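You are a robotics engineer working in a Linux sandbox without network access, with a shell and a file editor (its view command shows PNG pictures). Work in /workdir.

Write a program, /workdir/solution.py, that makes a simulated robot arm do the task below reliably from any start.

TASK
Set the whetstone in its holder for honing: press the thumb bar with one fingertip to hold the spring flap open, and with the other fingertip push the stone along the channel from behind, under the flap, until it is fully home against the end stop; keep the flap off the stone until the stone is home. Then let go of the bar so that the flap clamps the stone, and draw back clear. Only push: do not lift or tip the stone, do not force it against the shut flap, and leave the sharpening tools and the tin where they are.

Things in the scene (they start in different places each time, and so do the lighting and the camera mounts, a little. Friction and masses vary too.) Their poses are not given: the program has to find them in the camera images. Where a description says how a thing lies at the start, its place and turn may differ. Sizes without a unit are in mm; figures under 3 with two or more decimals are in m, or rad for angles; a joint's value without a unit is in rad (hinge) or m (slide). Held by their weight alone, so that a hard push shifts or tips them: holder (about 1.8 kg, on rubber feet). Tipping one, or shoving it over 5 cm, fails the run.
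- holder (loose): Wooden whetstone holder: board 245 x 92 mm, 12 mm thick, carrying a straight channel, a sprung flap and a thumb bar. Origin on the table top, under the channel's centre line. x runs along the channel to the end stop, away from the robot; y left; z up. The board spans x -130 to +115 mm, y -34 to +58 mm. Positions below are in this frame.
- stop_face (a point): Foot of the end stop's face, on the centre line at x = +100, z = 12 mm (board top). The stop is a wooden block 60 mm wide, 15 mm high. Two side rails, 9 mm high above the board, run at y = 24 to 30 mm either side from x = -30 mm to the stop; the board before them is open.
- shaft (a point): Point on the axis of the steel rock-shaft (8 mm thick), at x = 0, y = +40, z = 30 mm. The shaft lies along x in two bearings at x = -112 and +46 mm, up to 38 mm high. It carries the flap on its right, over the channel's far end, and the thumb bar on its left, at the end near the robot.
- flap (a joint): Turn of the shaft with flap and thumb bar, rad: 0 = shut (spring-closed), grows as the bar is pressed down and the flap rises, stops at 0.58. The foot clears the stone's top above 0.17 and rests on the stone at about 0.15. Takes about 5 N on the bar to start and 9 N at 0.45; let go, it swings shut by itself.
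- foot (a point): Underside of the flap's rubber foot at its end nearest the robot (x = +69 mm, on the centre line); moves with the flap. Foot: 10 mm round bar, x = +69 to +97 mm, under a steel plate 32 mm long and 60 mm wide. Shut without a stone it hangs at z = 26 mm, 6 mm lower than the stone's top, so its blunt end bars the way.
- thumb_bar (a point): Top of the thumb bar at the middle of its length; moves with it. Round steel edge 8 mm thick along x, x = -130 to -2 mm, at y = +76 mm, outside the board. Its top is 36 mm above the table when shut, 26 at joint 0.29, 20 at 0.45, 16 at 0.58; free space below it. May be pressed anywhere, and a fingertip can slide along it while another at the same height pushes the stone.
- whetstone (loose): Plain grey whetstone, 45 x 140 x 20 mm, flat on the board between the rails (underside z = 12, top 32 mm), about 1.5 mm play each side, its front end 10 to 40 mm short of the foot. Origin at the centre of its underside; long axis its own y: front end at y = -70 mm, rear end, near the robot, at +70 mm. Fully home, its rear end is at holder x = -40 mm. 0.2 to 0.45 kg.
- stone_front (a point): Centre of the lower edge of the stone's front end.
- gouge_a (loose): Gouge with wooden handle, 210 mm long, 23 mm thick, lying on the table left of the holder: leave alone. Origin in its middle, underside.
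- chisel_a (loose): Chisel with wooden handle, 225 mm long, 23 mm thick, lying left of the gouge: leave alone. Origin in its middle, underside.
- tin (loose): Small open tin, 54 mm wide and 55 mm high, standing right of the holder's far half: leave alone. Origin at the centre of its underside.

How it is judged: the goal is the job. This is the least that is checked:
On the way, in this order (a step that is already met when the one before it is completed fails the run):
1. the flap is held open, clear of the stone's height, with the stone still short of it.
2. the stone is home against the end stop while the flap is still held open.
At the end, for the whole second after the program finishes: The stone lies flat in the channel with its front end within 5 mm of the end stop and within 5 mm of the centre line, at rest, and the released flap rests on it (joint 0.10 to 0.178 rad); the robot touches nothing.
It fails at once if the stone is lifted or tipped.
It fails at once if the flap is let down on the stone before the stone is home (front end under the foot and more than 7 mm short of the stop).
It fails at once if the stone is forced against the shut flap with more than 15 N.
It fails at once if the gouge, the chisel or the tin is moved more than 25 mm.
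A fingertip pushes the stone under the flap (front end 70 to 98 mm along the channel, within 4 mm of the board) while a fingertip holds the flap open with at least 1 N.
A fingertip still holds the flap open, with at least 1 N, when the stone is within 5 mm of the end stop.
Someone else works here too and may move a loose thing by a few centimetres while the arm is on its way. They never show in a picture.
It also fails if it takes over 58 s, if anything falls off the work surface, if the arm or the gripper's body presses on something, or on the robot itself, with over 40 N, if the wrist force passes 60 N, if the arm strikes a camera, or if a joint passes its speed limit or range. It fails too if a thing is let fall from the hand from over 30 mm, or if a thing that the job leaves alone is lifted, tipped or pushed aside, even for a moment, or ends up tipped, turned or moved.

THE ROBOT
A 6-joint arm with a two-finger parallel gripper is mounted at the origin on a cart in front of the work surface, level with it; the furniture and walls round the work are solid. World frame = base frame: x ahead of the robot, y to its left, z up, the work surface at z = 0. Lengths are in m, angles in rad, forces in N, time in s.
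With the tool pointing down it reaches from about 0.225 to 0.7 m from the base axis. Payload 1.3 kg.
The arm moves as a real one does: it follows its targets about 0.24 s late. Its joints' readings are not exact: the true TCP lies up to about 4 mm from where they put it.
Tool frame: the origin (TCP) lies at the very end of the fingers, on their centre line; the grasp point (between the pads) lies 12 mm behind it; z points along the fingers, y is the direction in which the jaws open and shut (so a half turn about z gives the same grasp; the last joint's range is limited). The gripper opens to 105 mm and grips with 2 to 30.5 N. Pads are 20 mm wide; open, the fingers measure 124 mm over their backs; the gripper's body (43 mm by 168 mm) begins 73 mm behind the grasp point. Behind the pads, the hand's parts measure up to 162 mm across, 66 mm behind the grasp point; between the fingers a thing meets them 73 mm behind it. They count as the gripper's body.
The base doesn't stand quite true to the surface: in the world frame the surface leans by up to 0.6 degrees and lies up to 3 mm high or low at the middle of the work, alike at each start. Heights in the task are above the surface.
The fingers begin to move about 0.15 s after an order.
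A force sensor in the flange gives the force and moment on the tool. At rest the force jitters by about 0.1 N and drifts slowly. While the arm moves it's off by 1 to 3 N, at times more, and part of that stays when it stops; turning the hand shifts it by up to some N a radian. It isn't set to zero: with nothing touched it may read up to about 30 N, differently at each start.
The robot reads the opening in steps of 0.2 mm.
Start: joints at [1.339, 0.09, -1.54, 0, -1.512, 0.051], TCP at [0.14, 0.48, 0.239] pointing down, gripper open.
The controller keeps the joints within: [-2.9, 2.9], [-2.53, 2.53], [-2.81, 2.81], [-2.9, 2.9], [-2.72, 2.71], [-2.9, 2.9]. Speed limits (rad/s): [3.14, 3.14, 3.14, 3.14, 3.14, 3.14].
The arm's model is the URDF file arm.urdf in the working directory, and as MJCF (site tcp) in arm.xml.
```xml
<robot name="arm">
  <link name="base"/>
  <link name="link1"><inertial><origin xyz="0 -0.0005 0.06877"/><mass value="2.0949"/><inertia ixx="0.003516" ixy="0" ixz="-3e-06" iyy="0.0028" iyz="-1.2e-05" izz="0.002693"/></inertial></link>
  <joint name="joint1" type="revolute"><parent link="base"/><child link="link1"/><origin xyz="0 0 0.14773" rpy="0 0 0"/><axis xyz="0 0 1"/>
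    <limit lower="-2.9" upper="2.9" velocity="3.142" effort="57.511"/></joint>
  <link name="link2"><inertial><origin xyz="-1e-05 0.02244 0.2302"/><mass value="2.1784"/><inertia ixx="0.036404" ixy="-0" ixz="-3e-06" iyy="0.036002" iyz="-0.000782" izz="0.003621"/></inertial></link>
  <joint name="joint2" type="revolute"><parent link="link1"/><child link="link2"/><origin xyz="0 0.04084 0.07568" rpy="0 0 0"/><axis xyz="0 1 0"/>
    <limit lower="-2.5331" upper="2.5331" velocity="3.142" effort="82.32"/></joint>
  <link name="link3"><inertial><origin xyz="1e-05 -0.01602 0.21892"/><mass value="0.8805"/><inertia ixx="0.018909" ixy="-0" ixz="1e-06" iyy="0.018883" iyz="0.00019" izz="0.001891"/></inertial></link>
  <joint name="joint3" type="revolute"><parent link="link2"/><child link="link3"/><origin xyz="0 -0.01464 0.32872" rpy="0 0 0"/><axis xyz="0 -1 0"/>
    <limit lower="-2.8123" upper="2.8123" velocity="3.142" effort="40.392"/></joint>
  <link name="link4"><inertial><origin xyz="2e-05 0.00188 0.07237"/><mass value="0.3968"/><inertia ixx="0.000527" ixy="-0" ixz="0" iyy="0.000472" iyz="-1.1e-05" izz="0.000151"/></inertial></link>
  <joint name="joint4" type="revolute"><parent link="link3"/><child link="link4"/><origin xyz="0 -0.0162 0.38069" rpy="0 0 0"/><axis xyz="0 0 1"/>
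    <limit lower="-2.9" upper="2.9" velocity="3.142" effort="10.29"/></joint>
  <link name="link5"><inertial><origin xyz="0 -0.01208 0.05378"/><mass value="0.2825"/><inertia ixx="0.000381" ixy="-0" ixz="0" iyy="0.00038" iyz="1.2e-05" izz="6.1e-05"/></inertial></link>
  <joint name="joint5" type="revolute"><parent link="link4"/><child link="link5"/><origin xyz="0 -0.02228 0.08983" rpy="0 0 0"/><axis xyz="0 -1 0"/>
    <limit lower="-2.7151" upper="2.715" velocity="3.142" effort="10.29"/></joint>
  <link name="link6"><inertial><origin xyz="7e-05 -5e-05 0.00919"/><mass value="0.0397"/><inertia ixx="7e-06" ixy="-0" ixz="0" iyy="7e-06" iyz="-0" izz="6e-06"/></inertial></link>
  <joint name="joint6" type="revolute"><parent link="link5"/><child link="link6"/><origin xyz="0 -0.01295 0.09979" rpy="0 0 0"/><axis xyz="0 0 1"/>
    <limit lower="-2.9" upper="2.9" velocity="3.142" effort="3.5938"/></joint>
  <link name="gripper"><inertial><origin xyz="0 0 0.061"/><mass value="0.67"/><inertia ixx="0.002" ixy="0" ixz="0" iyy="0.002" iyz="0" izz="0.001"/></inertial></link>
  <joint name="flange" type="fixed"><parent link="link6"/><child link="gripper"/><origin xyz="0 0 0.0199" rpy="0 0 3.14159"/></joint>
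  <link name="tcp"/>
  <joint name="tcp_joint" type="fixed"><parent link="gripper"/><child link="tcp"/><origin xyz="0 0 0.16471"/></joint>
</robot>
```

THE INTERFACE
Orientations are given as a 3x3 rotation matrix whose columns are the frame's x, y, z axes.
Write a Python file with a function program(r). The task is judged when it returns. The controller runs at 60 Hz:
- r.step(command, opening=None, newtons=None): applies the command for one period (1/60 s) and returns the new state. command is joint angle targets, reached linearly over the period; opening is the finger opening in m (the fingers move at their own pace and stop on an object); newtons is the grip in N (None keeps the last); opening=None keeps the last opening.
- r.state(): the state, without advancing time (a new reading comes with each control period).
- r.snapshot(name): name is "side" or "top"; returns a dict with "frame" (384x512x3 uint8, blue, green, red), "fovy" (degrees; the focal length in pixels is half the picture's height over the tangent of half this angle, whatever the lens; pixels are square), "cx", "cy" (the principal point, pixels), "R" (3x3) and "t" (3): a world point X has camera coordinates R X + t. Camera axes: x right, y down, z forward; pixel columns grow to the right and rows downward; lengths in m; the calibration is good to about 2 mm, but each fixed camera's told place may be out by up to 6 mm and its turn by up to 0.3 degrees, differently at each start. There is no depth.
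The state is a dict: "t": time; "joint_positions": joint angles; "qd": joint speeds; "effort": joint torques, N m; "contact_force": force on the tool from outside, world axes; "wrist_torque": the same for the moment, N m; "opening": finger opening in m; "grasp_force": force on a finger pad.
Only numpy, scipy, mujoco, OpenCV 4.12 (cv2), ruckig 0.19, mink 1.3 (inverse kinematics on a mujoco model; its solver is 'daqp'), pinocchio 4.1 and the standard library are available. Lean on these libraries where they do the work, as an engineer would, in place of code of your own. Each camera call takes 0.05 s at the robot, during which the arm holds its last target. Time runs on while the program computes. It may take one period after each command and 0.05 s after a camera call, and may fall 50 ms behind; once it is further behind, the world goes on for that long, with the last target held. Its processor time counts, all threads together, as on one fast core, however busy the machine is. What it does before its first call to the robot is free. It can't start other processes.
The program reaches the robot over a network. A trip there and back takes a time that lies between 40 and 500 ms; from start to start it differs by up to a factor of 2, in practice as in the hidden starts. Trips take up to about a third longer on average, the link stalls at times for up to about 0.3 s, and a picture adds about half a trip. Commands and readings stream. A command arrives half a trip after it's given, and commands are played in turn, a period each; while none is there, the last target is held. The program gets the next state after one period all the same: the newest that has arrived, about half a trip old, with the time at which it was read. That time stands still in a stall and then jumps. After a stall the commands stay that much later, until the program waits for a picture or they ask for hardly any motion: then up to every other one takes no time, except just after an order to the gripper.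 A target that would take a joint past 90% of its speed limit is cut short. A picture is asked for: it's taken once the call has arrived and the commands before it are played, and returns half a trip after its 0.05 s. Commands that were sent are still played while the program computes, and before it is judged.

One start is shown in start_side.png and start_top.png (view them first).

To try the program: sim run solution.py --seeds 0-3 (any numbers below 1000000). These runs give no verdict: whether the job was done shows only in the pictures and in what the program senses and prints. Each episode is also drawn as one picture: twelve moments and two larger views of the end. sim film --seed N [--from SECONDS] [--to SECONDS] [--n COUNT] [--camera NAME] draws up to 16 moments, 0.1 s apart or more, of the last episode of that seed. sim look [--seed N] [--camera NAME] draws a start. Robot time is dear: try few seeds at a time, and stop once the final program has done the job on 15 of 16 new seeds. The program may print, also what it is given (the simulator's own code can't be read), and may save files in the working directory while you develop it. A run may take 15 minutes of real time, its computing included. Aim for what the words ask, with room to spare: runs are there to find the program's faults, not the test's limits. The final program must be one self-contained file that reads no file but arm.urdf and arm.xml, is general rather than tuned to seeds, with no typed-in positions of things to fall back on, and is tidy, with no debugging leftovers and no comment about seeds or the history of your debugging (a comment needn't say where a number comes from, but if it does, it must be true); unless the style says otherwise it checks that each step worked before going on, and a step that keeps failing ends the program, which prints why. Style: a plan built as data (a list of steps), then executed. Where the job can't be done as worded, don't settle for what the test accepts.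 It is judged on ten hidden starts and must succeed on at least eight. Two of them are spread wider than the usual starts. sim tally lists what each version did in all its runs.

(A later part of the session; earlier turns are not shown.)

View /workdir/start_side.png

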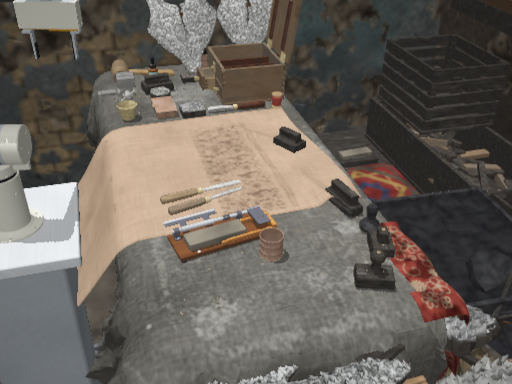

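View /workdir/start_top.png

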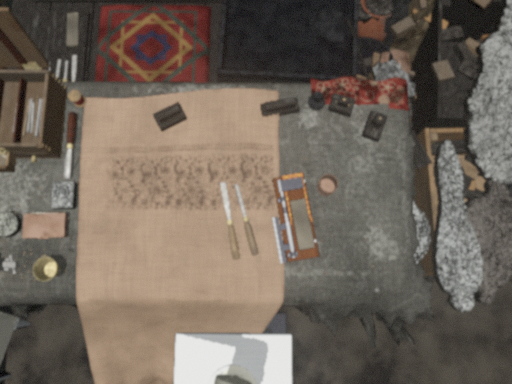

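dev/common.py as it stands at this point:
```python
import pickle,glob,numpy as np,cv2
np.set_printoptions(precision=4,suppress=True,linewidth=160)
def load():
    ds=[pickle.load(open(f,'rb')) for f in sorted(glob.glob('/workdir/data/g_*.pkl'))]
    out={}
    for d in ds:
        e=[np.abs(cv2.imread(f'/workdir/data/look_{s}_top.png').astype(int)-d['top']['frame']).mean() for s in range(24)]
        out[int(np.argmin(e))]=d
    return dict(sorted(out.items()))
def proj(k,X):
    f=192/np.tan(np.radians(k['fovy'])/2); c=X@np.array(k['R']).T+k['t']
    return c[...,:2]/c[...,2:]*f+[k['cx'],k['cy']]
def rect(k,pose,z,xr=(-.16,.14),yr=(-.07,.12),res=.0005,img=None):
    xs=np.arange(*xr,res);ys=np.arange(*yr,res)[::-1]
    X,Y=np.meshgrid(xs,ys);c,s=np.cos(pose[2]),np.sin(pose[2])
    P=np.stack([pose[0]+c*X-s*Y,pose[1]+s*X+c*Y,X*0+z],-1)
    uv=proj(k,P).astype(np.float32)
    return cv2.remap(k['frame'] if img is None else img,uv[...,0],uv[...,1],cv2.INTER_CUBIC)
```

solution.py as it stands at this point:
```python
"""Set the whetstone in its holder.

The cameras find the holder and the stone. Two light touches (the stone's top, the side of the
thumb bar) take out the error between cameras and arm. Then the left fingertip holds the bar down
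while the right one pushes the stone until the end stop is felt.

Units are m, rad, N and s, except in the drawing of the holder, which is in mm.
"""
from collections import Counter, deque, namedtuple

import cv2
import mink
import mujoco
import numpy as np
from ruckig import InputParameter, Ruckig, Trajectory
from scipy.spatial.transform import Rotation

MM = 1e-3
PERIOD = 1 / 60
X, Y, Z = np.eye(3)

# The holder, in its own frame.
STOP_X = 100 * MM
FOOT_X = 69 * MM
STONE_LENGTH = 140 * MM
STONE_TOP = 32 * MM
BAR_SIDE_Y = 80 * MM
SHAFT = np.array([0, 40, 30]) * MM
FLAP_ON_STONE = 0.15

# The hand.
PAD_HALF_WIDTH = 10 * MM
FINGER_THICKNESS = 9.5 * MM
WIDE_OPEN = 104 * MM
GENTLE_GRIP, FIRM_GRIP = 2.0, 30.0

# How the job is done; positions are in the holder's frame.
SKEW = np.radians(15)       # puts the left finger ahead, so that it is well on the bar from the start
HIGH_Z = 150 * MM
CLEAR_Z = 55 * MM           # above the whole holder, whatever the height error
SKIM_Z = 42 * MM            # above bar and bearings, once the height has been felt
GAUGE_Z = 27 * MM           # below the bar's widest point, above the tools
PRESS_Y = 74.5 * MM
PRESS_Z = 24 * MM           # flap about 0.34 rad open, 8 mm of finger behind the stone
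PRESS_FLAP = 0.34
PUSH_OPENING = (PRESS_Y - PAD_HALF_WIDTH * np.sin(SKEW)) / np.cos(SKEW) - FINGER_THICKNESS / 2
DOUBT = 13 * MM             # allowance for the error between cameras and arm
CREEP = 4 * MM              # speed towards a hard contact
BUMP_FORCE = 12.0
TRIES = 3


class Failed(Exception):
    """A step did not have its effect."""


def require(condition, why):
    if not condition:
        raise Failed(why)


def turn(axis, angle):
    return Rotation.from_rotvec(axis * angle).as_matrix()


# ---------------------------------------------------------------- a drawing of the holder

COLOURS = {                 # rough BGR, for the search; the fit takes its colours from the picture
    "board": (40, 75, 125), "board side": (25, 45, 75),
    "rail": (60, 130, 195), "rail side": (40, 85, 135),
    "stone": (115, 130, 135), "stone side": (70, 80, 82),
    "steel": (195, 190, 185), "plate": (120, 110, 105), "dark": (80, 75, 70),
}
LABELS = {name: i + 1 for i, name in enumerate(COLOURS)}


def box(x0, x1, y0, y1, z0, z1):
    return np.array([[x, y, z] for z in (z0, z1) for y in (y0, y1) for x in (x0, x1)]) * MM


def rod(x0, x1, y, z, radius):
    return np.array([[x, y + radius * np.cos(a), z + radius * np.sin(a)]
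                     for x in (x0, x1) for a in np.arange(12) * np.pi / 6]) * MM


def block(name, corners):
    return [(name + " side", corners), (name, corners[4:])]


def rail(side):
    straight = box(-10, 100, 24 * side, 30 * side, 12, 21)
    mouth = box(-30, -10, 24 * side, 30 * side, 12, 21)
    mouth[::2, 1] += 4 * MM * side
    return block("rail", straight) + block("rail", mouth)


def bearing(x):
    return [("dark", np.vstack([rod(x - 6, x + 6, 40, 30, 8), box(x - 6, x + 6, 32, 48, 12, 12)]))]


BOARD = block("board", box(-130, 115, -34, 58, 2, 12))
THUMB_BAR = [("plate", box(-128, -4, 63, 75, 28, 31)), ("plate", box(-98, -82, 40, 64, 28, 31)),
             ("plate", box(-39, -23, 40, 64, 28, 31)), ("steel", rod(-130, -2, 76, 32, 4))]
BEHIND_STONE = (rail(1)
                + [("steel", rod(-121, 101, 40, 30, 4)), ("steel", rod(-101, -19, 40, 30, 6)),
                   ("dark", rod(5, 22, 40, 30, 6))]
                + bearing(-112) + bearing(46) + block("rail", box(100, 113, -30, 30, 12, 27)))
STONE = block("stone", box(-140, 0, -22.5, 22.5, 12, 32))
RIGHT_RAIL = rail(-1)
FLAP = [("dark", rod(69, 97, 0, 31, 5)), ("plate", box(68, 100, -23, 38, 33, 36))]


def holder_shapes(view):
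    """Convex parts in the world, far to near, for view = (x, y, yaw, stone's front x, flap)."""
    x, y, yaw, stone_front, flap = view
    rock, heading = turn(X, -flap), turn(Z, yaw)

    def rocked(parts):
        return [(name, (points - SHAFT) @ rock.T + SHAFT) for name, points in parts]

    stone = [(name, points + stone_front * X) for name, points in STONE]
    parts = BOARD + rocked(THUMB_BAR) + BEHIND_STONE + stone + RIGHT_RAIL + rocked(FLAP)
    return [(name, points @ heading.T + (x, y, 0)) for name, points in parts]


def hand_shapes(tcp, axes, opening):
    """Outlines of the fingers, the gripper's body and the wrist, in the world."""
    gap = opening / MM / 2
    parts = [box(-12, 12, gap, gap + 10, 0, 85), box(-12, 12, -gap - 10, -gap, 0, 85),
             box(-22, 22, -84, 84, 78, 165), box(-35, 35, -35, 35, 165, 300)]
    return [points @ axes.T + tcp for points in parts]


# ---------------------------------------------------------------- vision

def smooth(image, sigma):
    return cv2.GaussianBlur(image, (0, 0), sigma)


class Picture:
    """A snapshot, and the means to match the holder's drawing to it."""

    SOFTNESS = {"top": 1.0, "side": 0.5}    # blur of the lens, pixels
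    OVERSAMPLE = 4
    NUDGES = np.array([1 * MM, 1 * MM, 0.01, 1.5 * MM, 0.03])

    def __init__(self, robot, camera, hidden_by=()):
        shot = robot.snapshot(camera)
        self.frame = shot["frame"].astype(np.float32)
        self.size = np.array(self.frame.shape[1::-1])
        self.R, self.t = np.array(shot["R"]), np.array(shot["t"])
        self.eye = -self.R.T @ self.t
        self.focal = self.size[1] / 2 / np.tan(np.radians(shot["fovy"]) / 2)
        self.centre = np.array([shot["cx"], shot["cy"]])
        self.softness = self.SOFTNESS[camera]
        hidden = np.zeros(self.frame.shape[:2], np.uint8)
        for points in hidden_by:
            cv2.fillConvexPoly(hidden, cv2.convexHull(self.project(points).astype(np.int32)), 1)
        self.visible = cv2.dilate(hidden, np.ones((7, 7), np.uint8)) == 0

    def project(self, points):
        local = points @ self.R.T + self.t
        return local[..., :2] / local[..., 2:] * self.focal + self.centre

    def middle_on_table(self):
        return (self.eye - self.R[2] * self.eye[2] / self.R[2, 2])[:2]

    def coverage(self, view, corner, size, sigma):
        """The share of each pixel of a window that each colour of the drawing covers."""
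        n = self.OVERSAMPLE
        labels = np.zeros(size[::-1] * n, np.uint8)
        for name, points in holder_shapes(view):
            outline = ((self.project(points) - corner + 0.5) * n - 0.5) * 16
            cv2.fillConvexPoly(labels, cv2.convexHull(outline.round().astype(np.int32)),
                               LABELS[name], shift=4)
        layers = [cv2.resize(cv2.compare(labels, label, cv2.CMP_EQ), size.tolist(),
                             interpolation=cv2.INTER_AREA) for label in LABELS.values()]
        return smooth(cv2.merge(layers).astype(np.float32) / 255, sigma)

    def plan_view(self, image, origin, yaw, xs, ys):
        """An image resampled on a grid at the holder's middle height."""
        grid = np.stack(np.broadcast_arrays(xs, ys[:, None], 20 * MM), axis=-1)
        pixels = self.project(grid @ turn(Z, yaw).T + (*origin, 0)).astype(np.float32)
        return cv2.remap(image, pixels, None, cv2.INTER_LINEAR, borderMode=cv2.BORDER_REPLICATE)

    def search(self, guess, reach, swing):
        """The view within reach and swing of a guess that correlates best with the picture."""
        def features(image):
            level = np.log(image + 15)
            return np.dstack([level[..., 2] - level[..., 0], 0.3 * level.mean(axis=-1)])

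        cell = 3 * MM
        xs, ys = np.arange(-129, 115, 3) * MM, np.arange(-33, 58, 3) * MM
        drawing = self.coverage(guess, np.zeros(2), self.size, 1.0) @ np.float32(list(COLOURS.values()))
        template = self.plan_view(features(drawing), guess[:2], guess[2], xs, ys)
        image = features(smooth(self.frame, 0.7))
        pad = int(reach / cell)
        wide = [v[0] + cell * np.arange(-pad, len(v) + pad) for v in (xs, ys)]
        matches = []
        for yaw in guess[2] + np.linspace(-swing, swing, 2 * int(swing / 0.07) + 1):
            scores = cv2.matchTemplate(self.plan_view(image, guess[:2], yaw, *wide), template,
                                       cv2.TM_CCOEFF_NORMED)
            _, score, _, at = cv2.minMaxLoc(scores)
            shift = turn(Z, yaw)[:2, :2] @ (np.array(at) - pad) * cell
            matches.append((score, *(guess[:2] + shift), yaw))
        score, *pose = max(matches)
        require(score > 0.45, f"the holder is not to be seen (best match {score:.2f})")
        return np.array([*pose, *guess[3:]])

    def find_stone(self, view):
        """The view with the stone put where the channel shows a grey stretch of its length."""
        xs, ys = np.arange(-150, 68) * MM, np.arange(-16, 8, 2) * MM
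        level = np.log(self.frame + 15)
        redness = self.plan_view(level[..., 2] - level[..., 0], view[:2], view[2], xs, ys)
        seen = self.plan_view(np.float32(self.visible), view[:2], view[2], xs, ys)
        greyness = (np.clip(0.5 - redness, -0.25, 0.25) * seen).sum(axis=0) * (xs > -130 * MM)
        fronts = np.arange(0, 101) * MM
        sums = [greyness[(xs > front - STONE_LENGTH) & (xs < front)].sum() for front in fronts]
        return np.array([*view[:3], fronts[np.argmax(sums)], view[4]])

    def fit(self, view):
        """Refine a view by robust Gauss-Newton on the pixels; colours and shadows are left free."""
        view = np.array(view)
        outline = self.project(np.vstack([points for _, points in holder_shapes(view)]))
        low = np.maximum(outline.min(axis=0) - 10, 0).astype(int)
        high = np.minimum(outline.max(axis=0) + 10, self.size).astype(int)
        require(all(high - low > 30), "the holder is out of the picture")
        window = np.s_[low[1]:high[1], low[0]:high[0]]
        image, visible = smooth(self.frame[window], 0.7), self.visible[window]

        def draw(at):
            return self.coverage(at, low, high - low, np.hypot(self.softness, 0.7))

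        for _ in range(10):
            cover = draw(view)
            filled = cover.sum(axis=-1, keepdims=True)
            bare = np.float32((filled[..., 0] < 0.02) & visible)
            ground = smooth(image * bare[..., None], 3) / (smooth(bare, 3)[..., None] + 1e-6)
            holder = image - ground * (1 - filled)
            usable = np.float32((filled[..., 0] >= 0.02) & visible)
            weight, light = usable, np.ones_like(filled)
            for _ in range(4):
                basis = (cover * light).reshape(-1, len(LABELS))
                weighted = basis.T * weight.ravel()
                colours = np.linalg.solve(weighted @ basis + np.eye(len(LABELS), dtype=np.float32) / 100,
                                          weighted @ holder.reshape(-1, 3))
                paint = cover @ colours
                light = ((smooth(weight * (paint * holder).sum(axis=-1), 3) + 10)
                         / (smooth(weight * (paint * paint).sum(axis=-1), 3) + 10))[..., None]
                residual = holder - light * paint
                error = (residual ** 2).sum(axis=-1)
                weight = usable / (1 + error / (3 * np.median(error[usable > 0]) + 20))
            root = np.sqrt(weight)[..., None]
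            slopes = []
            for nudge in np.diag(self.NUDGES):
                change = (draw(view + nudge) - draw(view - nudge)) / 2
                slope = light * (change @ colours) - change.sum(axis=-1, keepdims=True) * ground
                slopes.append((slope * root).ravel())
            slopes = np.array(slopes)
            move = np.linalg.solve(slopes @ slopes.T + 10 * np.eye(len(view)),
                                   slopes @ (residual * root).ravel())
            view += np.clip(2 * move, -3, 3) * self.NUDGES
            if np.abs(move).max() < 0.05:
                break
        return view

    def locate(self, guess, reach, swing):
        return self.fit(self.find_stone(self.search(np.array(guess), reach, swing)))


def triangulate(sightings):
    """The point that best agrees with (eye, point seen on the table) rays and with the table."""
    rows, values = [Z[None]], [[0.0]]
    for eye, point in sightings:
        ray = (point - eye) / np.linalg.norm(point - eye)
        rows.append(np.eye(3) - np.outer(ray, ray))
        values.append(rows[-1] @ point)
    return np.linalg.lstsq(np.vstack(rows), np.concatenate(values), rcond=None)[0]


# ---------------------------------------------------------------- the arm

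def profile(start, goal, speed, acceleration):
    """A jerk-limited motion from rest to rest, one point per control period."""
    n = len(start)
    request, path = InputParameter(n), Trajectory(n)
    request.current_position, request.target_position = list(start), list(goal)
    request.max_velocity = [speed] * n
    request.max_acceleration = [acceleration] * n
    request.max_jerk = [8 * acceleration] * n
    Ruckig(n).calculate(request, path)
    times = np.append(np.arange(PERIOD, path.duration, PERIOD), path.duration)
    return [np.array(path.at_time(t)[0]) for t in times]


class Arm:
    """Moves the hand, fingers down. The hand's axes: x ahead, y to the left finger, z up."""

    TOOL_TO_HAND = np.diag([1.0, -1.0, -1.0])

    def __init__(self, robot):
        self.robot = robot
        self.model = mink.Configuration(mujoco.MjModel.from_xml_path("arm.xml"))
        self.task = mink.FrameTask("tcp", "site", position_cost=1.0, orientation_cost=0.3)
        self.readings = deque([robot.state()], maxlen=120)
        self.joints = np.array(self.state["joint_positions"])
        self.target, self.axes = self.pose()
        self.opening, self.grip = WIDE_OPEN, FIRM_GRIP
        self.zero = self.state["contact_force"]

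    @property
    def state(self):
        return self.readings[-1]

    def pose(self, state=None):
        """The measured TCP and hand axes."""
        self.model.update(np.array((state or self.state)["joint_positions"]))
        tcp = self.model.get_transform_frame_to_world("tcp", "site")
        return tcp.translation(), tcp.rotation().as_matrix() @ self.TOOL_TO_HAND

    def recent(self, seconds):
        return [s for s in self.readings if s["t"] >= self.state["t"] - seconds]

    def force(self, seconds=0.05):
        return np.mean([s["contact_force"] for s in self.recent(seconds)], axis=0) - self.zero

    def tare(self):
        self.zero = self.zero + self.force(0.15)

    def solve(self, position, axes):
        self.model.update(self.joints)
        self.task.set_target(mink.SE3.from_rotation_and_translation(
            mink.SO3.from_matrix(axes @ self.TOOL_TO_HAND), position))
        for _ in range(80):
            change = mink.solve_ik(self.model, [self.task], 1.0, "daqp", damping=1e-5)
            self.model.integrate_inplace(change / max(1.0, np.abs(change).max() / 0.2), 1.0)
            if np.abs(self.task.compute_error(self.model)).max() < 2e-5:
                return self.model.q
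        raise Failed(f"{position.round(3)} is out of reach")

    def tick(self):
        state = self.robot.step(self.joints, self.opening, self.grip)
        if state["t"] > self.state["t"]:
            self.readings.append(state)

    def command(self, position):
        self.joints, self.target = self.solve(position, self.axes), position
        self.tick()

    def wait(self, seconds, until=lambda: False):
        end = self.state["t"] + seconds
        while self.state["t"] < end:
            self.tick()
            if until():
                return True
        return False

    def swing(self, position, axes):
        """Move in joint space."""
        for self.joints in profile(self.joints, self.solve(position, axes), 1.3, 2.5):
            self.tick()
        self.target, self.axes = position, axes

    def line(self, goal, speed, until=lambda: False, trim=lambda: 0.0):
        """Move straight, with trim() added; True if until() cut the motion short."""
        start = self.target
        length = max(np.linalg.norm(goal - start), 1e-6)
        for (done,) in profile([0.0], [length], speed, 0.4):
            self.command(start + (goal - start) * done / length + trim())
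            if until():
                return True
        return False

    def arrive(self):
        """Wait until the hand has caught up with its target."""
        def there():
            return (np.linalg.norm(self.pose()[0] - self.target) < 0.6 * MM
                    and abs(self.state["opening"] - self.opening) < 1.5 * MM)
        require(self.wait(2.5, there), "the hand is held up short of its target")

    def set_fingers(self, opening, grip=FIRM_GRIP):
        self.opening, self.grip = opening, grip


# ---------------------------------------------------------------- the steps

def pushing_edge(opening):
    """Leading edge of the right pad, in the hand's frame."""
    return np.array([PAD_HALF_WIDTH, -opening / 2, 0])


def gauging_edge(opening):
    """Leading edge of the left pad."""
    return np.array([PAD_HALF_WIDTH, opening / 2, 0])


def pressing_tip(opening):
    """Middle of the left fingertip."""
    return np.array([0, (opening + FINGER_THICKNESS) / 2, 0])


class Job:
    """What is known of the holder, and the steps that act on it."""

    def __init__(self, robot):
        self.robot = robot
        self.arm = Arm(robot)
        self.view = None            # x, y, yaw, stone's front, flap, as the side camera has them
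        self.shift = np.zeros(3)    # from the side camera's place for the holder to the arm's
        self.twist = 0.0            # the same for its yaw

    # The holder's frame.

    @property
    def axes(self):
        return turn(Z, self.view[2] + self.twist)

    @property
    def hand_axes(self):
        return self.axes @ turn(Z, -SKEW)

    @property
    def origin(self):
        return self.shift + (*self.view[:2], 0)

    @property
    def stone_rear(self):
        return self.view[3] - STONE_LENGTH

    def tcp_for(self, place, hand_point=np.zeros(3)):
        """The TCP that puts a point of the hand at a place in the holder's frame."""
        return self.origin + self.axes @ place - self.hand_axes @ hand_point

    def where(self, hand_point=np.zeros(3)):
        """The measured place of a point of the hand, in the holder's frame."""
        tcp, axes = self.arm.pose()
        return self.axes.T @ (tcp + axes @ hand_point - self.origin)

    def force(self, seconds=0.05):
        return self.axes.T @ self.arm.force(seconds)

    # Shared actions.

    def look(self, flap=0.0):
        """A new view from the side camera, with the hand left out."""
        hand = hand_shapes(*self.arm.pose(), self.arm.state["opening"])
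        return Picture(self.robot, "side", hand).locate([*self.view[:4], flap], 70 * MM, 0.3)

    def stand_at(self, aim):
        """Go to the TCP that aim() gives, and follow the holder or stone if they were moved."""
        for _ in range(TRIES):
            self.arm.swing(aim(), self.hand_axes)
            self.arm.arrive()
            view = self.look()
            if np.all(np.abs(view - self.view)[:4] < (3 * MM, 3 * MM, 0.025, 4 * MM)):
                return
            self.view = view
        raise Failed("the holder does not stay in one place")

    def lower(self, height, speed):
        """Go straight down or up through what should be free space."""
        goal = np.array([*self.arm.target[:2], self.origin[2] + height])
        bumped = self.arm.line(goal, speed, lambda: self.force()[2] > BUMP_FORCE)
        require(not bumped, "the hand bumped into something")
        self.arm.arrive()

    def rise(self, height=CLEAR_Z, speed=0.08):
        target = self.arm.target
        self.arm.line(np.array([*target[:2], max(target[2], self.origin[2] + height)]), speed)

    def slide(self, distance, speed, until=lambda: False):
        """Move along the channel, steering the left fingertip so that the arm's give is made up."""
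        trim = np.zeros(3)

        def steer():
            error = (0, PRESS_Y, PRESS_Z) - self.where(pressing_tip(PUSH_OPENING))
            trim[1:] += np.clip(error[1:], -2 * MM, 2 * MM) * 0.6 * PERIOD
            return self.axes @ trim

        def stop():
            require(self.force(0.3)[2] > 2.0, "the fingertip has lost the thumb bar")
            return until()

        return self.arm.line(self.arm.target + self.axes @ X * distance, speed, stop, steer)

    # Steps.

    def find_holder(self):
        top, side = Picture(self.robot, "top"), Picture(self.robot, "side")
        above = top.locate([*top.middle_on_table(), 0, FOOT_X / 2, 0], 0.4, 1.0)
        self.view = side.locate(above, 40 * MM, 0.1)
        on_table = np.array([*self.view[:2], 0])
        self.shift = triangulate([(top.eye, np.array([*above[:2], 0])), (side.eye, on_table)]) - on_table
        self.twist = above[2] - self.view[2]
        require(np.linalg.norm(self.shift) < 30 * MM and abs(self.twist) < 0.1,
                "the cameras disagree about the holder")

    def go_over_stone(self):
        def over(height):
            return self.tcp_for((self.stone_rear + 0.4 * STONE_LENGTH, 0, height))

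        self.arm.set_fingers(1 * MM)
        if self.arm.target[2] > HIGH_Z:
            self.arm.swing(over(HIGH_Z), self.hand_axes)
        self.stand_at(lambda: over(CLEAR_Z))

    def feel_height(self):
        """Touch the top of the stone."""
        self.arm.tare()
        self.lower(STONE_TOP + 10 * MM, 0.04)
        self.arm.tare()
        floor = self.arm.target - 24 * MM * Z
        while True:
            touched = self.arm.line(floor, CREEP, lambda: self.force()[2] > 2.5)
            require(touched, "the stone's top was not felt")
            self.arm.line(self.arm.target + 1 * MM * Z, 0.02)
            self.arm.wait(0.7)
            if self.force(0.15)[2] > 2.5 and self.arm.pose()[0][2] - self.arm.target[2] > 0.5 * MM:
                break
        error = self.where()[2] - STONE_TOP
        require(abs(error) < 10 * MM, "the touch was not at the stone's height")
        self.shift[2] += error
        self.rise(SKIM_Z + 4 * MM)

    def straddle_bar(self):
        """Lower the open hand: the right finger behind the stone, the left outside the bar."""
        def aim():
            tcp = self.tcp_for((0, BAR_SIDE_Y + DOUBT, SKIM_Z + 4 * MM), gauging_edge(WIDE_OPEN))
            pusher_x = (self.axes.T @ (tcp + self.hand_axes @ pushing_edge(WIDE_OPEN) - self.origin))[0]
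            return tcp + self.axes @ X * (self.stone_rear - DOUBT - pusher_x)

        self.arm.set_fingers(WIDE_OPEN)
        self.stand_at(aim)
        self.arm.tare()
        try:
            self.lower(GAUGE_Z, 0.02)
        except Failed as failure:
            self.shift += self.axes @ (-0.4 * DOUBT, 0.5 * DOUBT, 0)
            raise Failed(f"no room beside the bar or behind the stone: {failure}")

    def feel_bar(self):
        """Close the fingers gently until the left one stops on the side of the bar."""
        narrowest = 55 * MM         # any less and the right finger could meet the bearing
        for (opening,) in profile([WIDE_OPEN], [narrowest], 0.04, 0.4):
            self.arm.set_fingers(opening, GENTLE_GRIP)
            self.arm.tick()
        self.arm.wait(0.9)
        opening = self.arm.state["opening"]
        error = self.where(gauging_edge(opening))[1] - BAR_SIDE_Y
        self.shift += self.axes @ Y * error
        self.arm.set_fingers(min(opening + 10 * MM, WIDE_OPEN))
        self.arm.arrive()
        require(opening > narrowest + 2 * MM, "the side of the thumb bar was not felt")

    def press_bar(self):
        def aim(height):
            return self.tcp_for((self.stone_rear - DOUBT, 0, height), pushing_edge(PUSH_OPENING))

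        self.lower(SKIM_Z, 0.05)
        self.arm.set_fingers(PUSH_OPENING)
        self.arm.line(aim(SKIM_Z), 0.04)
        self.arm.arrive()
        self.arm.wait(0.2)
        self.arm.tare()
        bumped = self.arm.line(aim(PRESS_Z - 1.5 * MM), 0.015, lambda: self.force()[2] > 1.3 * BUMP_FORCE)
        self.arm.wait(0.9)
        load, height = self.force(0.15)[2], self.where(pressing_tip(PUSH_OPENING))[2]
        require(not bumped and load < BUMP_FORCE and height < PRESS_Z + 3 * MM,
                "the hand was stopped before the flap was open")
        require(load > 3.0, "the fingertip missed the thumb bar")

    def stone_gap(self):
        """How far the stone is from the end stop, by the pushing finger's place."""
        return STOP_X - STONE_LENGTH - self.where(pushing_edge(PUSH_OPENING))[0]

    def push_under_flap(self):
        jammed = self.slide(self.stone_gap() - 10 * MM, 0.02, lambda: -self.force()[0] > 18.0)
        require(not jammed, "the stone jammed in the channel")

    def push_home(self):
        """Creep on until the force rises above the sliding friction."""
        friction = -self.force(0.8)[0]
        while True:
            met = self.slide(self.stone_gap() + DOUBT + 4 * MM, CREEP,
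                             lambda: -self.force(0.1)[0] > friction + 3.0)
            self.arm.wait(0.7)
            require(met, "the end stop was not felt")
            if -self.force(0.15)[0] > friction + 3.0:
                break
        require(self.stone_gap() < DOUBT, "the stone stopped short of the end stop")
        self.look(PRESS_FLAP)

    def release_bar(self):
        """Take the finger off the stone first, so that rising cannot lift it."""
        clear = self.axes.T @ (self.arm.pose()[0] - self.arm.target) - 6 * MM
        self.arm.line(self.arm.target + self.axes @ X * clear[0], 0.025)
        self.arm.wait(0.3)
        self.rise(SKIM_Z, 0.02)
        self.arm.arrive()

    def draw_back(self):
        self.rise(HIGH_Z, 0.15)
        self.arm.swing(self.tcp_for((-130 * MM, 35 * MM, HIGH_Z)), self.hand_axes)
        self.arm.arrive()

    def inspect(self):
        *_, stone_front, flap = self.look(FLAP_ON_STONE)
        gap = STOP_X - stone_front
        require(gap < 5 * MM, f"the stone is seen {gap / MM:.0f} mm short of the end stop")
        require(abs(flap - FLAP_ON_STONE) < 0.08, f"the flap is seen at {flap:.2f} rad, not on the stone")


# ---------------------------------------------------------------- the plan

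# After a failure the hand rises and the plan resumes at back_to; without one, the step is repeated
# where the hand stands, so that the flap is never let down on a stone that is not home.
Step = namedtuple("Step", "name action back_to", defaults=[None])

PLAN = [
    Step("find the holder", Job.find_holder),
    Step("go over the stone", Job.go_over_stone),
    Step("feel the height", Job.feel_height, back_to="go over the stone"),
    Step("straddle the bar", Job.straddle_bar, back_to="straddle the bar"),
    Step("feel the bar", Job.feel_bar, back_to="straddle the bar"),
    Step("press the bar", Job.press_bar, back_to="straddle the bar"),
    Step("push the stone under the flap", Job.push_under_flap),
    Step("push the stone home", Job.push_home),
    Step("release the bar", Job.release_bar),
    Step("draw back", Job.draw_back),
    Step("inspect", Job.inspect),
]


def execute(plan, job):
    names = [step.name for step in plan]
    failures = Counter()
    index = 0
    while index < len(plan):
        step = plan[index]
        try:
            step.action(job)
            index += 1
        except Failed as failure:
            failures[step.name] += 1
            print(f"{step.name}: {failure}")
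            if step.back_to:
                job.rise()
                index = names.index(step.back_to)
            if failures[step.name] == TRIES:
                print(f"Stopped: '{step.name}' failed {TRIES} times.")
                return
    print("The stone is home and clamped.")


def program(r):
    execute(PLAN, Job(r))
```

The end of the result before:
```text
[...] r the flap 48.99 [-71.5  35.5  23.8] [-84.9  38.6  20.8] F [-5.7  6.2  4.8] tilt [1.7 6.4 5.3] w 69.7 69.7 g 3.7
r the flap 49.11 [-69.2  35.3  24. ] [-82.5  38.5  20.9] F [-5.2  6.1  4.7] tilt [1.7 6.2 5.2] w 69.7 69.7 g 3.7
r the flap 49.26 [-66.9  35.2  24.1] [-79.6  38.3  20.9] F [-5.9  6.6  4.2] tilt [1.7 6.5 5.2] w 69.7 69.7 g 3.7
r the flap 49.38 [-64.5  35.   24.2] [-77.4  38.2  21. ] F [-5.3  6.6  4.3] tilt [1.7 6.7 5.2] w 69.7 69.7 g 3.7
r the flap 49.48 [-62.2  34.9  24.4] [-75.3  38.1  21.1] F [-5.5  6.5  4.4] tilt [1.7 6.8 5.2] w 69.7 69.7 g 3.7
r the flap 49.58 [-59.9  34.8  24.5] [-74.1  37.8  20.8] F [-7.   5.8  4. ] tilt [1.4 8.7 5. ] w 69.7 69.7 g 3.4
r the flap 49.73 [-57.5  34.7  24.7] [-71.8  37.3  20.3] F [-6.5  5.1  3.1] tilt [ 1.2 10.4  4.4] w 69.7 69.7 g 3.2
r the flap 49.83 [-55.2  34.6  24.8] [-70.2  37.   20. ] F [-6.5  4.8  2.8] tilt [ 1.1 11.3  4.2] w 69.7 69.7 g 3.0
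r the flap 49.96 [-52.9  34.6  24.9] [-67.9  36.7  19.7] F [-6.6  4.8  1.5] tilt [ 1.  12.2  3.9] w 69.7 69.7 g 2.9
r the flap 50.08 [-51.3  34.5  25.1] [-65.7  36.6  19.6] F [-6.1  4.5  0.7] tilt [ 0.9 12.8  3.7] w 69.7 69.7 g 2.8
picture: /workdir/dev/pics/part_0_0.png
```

```bash
cd /workdir/dev; sim film --seed 0 --from 46 --to 51 --n 4 --camera top; python3 - <<'E'
from common import *
L,SH,FR=pickle.load(open('../data/r_546_125.pkl','rb'))
print([(s[0],s[1]) for s in SH])
ims=[cv2.resize(s[2]['frame'][140:250,190:330],None,fx=5,fy=5,interpolation=cv2.INTER_CUBIC) for s in SH if s[1]=='side']
cv2.imwrite('/tmp/z.png',cv2.vconcat([cv2.hconcat(ims[1:3]),cv2.hconcat(ims[-3::2])]))
E
```

View /workdir/dev/pics/part_0_0.png

View /workdir/pics/film_10_0.png

View /tmp/z.png

```text
picture: /workdir/dev/pics/part_1_0.png
[('find the holder', 'top'), ('find the holder', 'side'), ('go over the stone', 'side'), ('straddle the bar', 'side'), ('straddle the bar', 'side'), ('straddle the bar', 'side'), ('straddle the bar', 'side'), ('straddle the bar', 'side'), ('end', 'top')]
```

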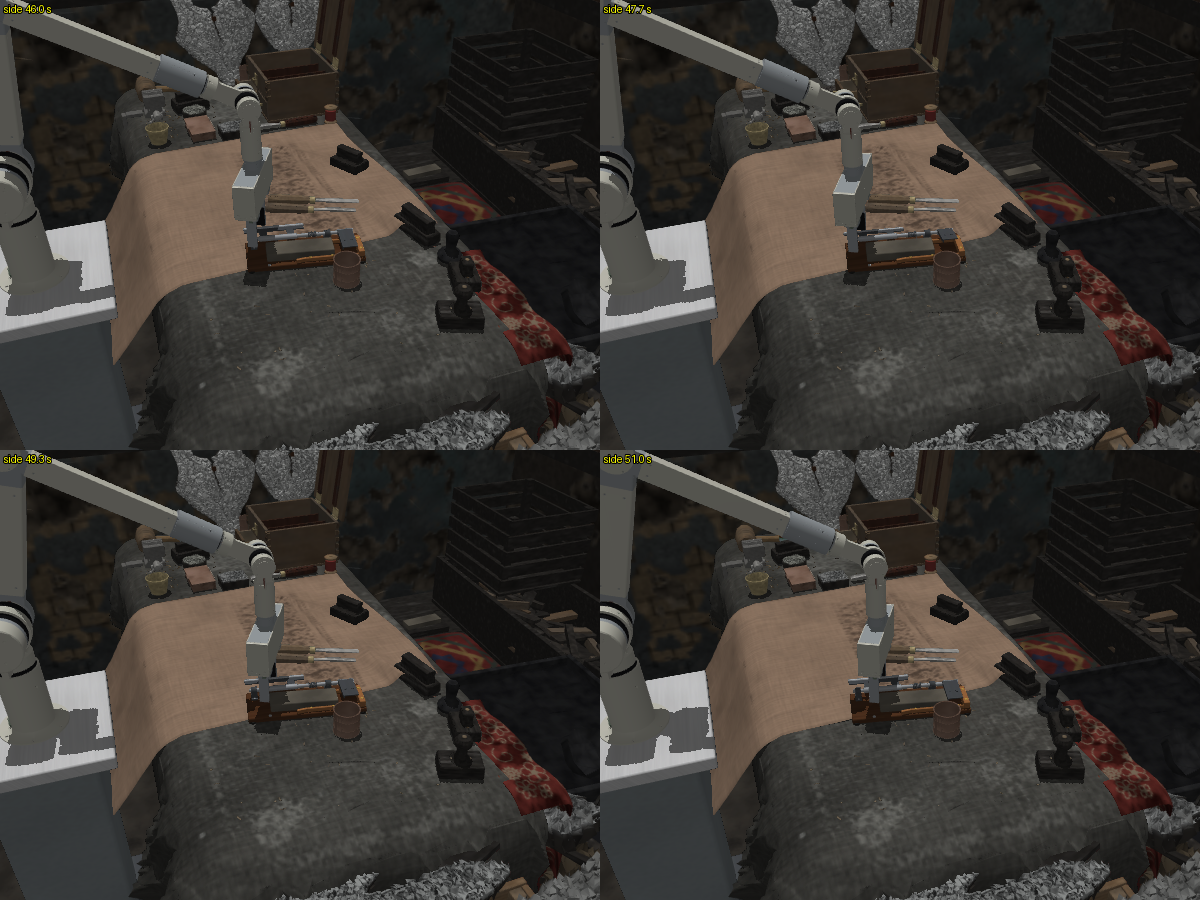

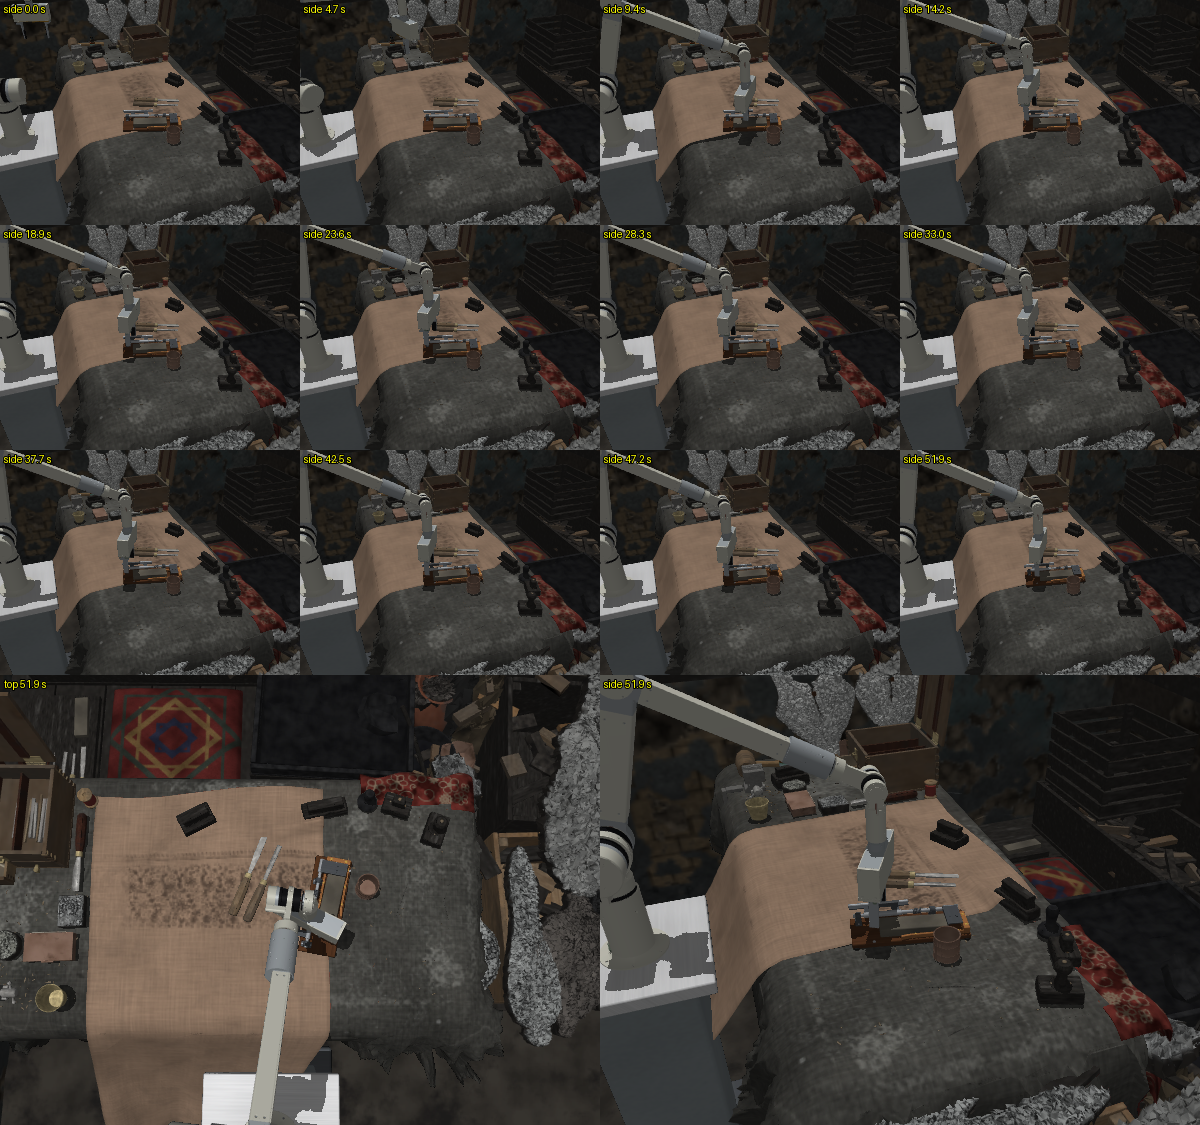

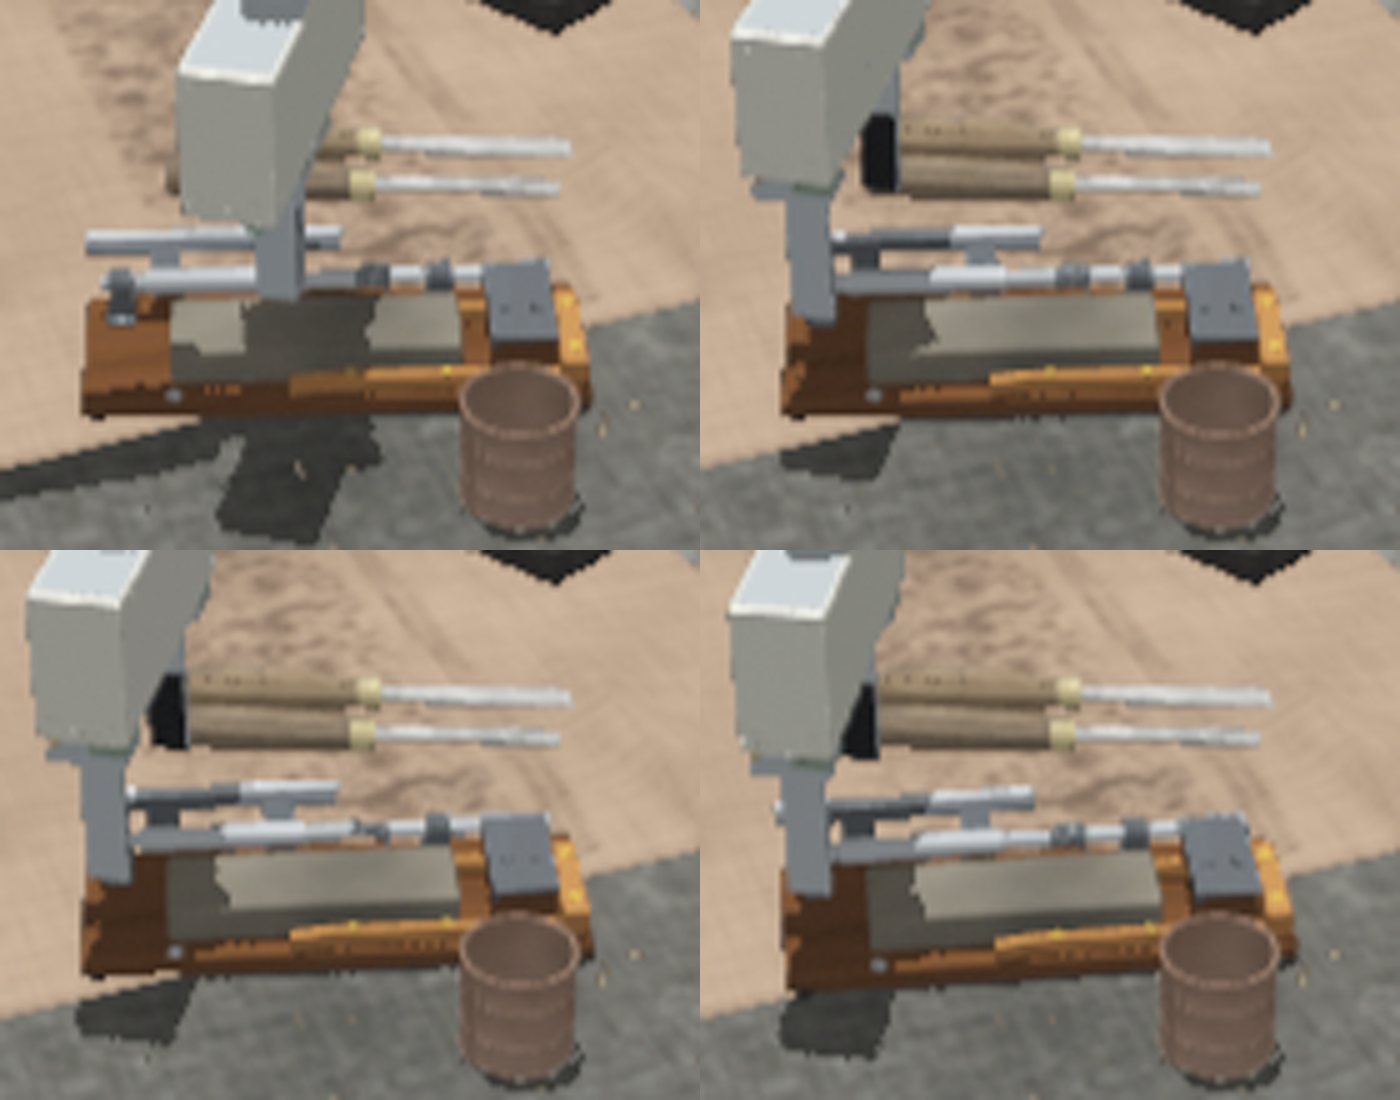

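```bash
cd /workdir; python3 - <<'E'
s=open('solution.py').read()
def rep(a,b):
    global s
    assert s.count(a)==1,a
    s=s.replace(a,b)
rep("NUDGES = np.array([1 * MM, 1 * MM, 0.01, 1.5 * MM, 0.03])","NUDGES = np.diag([1 * MM, 1 * MM, 0.01, 1.5 * MM, 0])[:4]     # the flap is taken as given")
rep("for nudge in np.diag(self.NUDGES):","for nudge in self.NUDGES:")
rep("10 * np.eye(len(view))","10 * np.eye(len(slopes))")
rep("np.clip(2 * move, -3, 3) * self.NUDGES","np.clip(2 * move, -3, 3) @ self.NUDGES")
rep('''        """Wait until the hand has caught up with its target."""
        def there():
            return (np.linalg.norm(self.pose()[0] - self.target) < 0.6 * MM
                    and abs(self.state["opening"] - self.opening) < 1.5 * MM)
''','''        """Wait until the hand is at its target, or at rest as near as the joints' friction lets it."""
        patience = self.state["t"] + 1.2

        def there():
            slack = 0.6 * MM if self.state["t"] < patience else 2.5 * MM
            return (np.linalg.norm(self.pose()[0] - self.target) < slack
                    and abs(self.state["opening"] - self.opening) < 1.5 * MM)
''')
rep('''    def set_fingers(self, opening, grip=FIRM_GRIP):
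        self.opening, self.grip = opening, grip
''','')
s=s.replace("short of its target\")\n\n\n\n","short of its target\")\n\n\n")
rep("self.arm.set_fingers(1 * MM)","self.arm.opening = 1 * MM")
rep("self.arm.set_fingers(WIDE_OPEN)\n","self.arm.opening, self.arm.grip = WIDE_OPEN, GENTLE_GRIP\n")
rep('''        for (opening,) in profile([WIDE_OPEN], [narrowest], 0.04, 0.4):
            self.arm.set_fingers(opening, GENTLE_GRIP)
''','''        for (self.arm.opening,) in profile([WIDE_OPEN], [narrowest], 0.04, 0.4):
''')
rep('''        self.arm.set_fingers(min(opening + 10 * MM, WIDE_OPEN))
        self.arm.arrive()
''','''        self.arm.opening = min(opening + 12 * MM, WIDE_OPEN)
        require(self.arm.wait(2.0, lambda: self.arm.state["opening"] > self.arm.opening - 4 * MM),
                "the fingers did not open")
''')
rep("self.arm.set_fingers(PUSH_OPENING)","self.arm.opening, self.arm.grip = PUSH_OPENING, FIRM_GRIP")
rep("aim(PRESS_Z - 1.5 * MM)","aim(PRESS_Z - 0.5 * MM)")
rep('''        *_, stone_front, flap = self.look(FLAP_ON_STONE)
        gap = STOP_X - stone_front
''','''        gap = STOP_X - self.look(FLAP_ON_STONE)[3]
''')
rep('''        require(abs(flap - FLAP_ON_STONE) < 0.08, f"the flap is seen at {flap:.2f} rad, not on the stone")
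''','')
open('solution.py','w').write(s)
E
cat solution.py dev/tail.py > logged.py; sim run logged.py --seeds 0-1
```

```text
seed 0: ran (44.47 s, 2.25 s of it while the program computed)
  peaks (forces smoothed over 0.04 s; joint_speed as a share of its limit): {'wrist_N': 14.73, 'joint_speed': 0.41}
  printed:
      0.0 find the holde tip [-625.8  447.8  236.7] F [0. 0. 0.] shift [ 2.9 -1.3  0.5] w 105.2 gap 493.7 [ 548.2 -114.9 -321.7   54.2    0. ]
         look d [ 0.   0.5 -5.7] stone 54.4 flap 0.00
      5.2 go over the st tip [-28.2   5.2  55.5] F [ 11.  -12.    0.3] shift [ 2.9 -1.3  0.5] w 1.0 gap -11.1 
     10.7 feel the heigh tip [-28.1   5.1  32. ] F [-0.4 -0.4  5.7] shift [ 2.9 -1.3  3.9] w 1.0 gap -11.2 
         look d [ 0.  -0.8 12.5] stone 52.1 flap 0.00
     14.5 straddle the b tip [-80.4 100.1  27.6] F [-0.5  0.2  0.5] shift [ 2.9 -1.3  3.9] w 103.9 gap 54.4 
     17.3 feel the bar   tip [-83.7  91.   26.9] F [ 0.4  1.9 -0.1] shift [ 2.3 -3.4  3.9] w 77.9 gap 54.3 
     22.0 press the bar  tip [-88.7  74.8  25.5] F [-4.8 -0.3  7.8] shift [ 2.3 -3.4  3.9] w 69.7 gap 58.3 
     24.6 push the stone tip [-56.7  74.4  21.7] F [-9.8 -0.7  7.9] shift [ 2.3 -3.4  3.9] w 69.7 gap 26.1 
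     36.1 push the stone tip [-3.3 74.5 24. ] F [-10.1  -0.9   7.4] shift [ 2.3 -3.4  3.9] w 69.7 gap -27.0 
    push the stone home: the end stop was not felt
     39.4 push the stone tip [-3.4 74.7 27.4] F [2.4 2.8 5.8] shift [ 2.3 -3.4  3.9] w 69.7 gap -26.8 
    push the stone home: the end stop was not felt
     42.7 push the stone tip [-9.7 73.6 26.9] F [ 7.4 -0.4  7.1] shift [ 2.3 -3.4  3.9] w 69.7 gap -20.3 
    push the stone home: the end stop was not felt
    Stopped: 'push the stone home' failed 3 times.
    data/r_548_114.pkl
seed 1: ran (44.98 s, 3.11 s of it while the program computed)
  peaks (forces smoothed over 0.04 s; joint_speed as a share of its limit): {'wrist_N': 17.15, 'joint_speed': 0.41}
  printed:
      0.0 find the holde tip [-334.9  614.3  239.4] F [0. 0. 0.] shift [-2.6  7.5 -2.2] w 105.2 gap 211.1 [572.3 -15.8 240.   43.    0. ]
         look d [0.2 0.  1.3] stone 42.0 flap 0.00
      5.1 go over the st tip [-39.4   5.   55.5] F [-7.8  2.1  0.6] shift [-2.6  7.5 -2.2] w 1.0 gap 0.2 
     10.1 feel the heigh tip [-40.6   5.3  32.1] F [0.1 0.1 4. ] shift [-2.6  7.5  3.8] w 1.0 gap 1.3 
         look d [ 0.9 -0.   6.5] stone 41.0 flap 0.00
     14.1 straddle the b tip [-91.6 100.1  27.5] F [-0.3  0.4  0.2] shift [-2.6  7.5  3.8] w 103.9 gap 65.6 
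     16.8 feel the bar   tip [-95.5  91.   27. ] F [0.1 2.  0.1] shift [-1.1  2.   3.8] w 70.4 gap 65.1 
     22.2 press the bar  tip [-100.    74.5   25.3] F [-4.1  1.2  8.3] shift [-1.1  2.   3.8] w 69.7 gap 69.6 
     25.4 push the stone tip [-53.6  73.9  22.6] F [-9.7 -0.2  8. ] shift [-1.1  2.   3.8] w 69.7 gap 23.2 
     41.7 push the stone tip [-12.8  74.3  23.9] F [-11.6   0.1   8.7] shift [-1.1  2.   3.8] w 69.7 gap -17.2 
    push the stone home: the end stop was not felt
     42.5 push the stone tip [-12.8  74.3  23.9] F [-11.5   0.    8.6] shift [-1.1  2.   3.8] w 69.7 gap -17.2 
    push the stone home: the end stop was not felt
     43.4 push the stone tip [-12.8  74.3  23.9] F [-11.6   0.1   8.6] shift [-1.1  2.   3.8] w 69.7 gap -17.2 
    push the stone home: the end stop was not felt
    Stopped: 'push the stone home' failed 3 times.
    data/r_572_15.pkl
seed 0 drawn, picture: /workdir/pics/film_12_0.png
seed 1 drawn, picture: /workdir/pics/film_12_1.png
2 run
```

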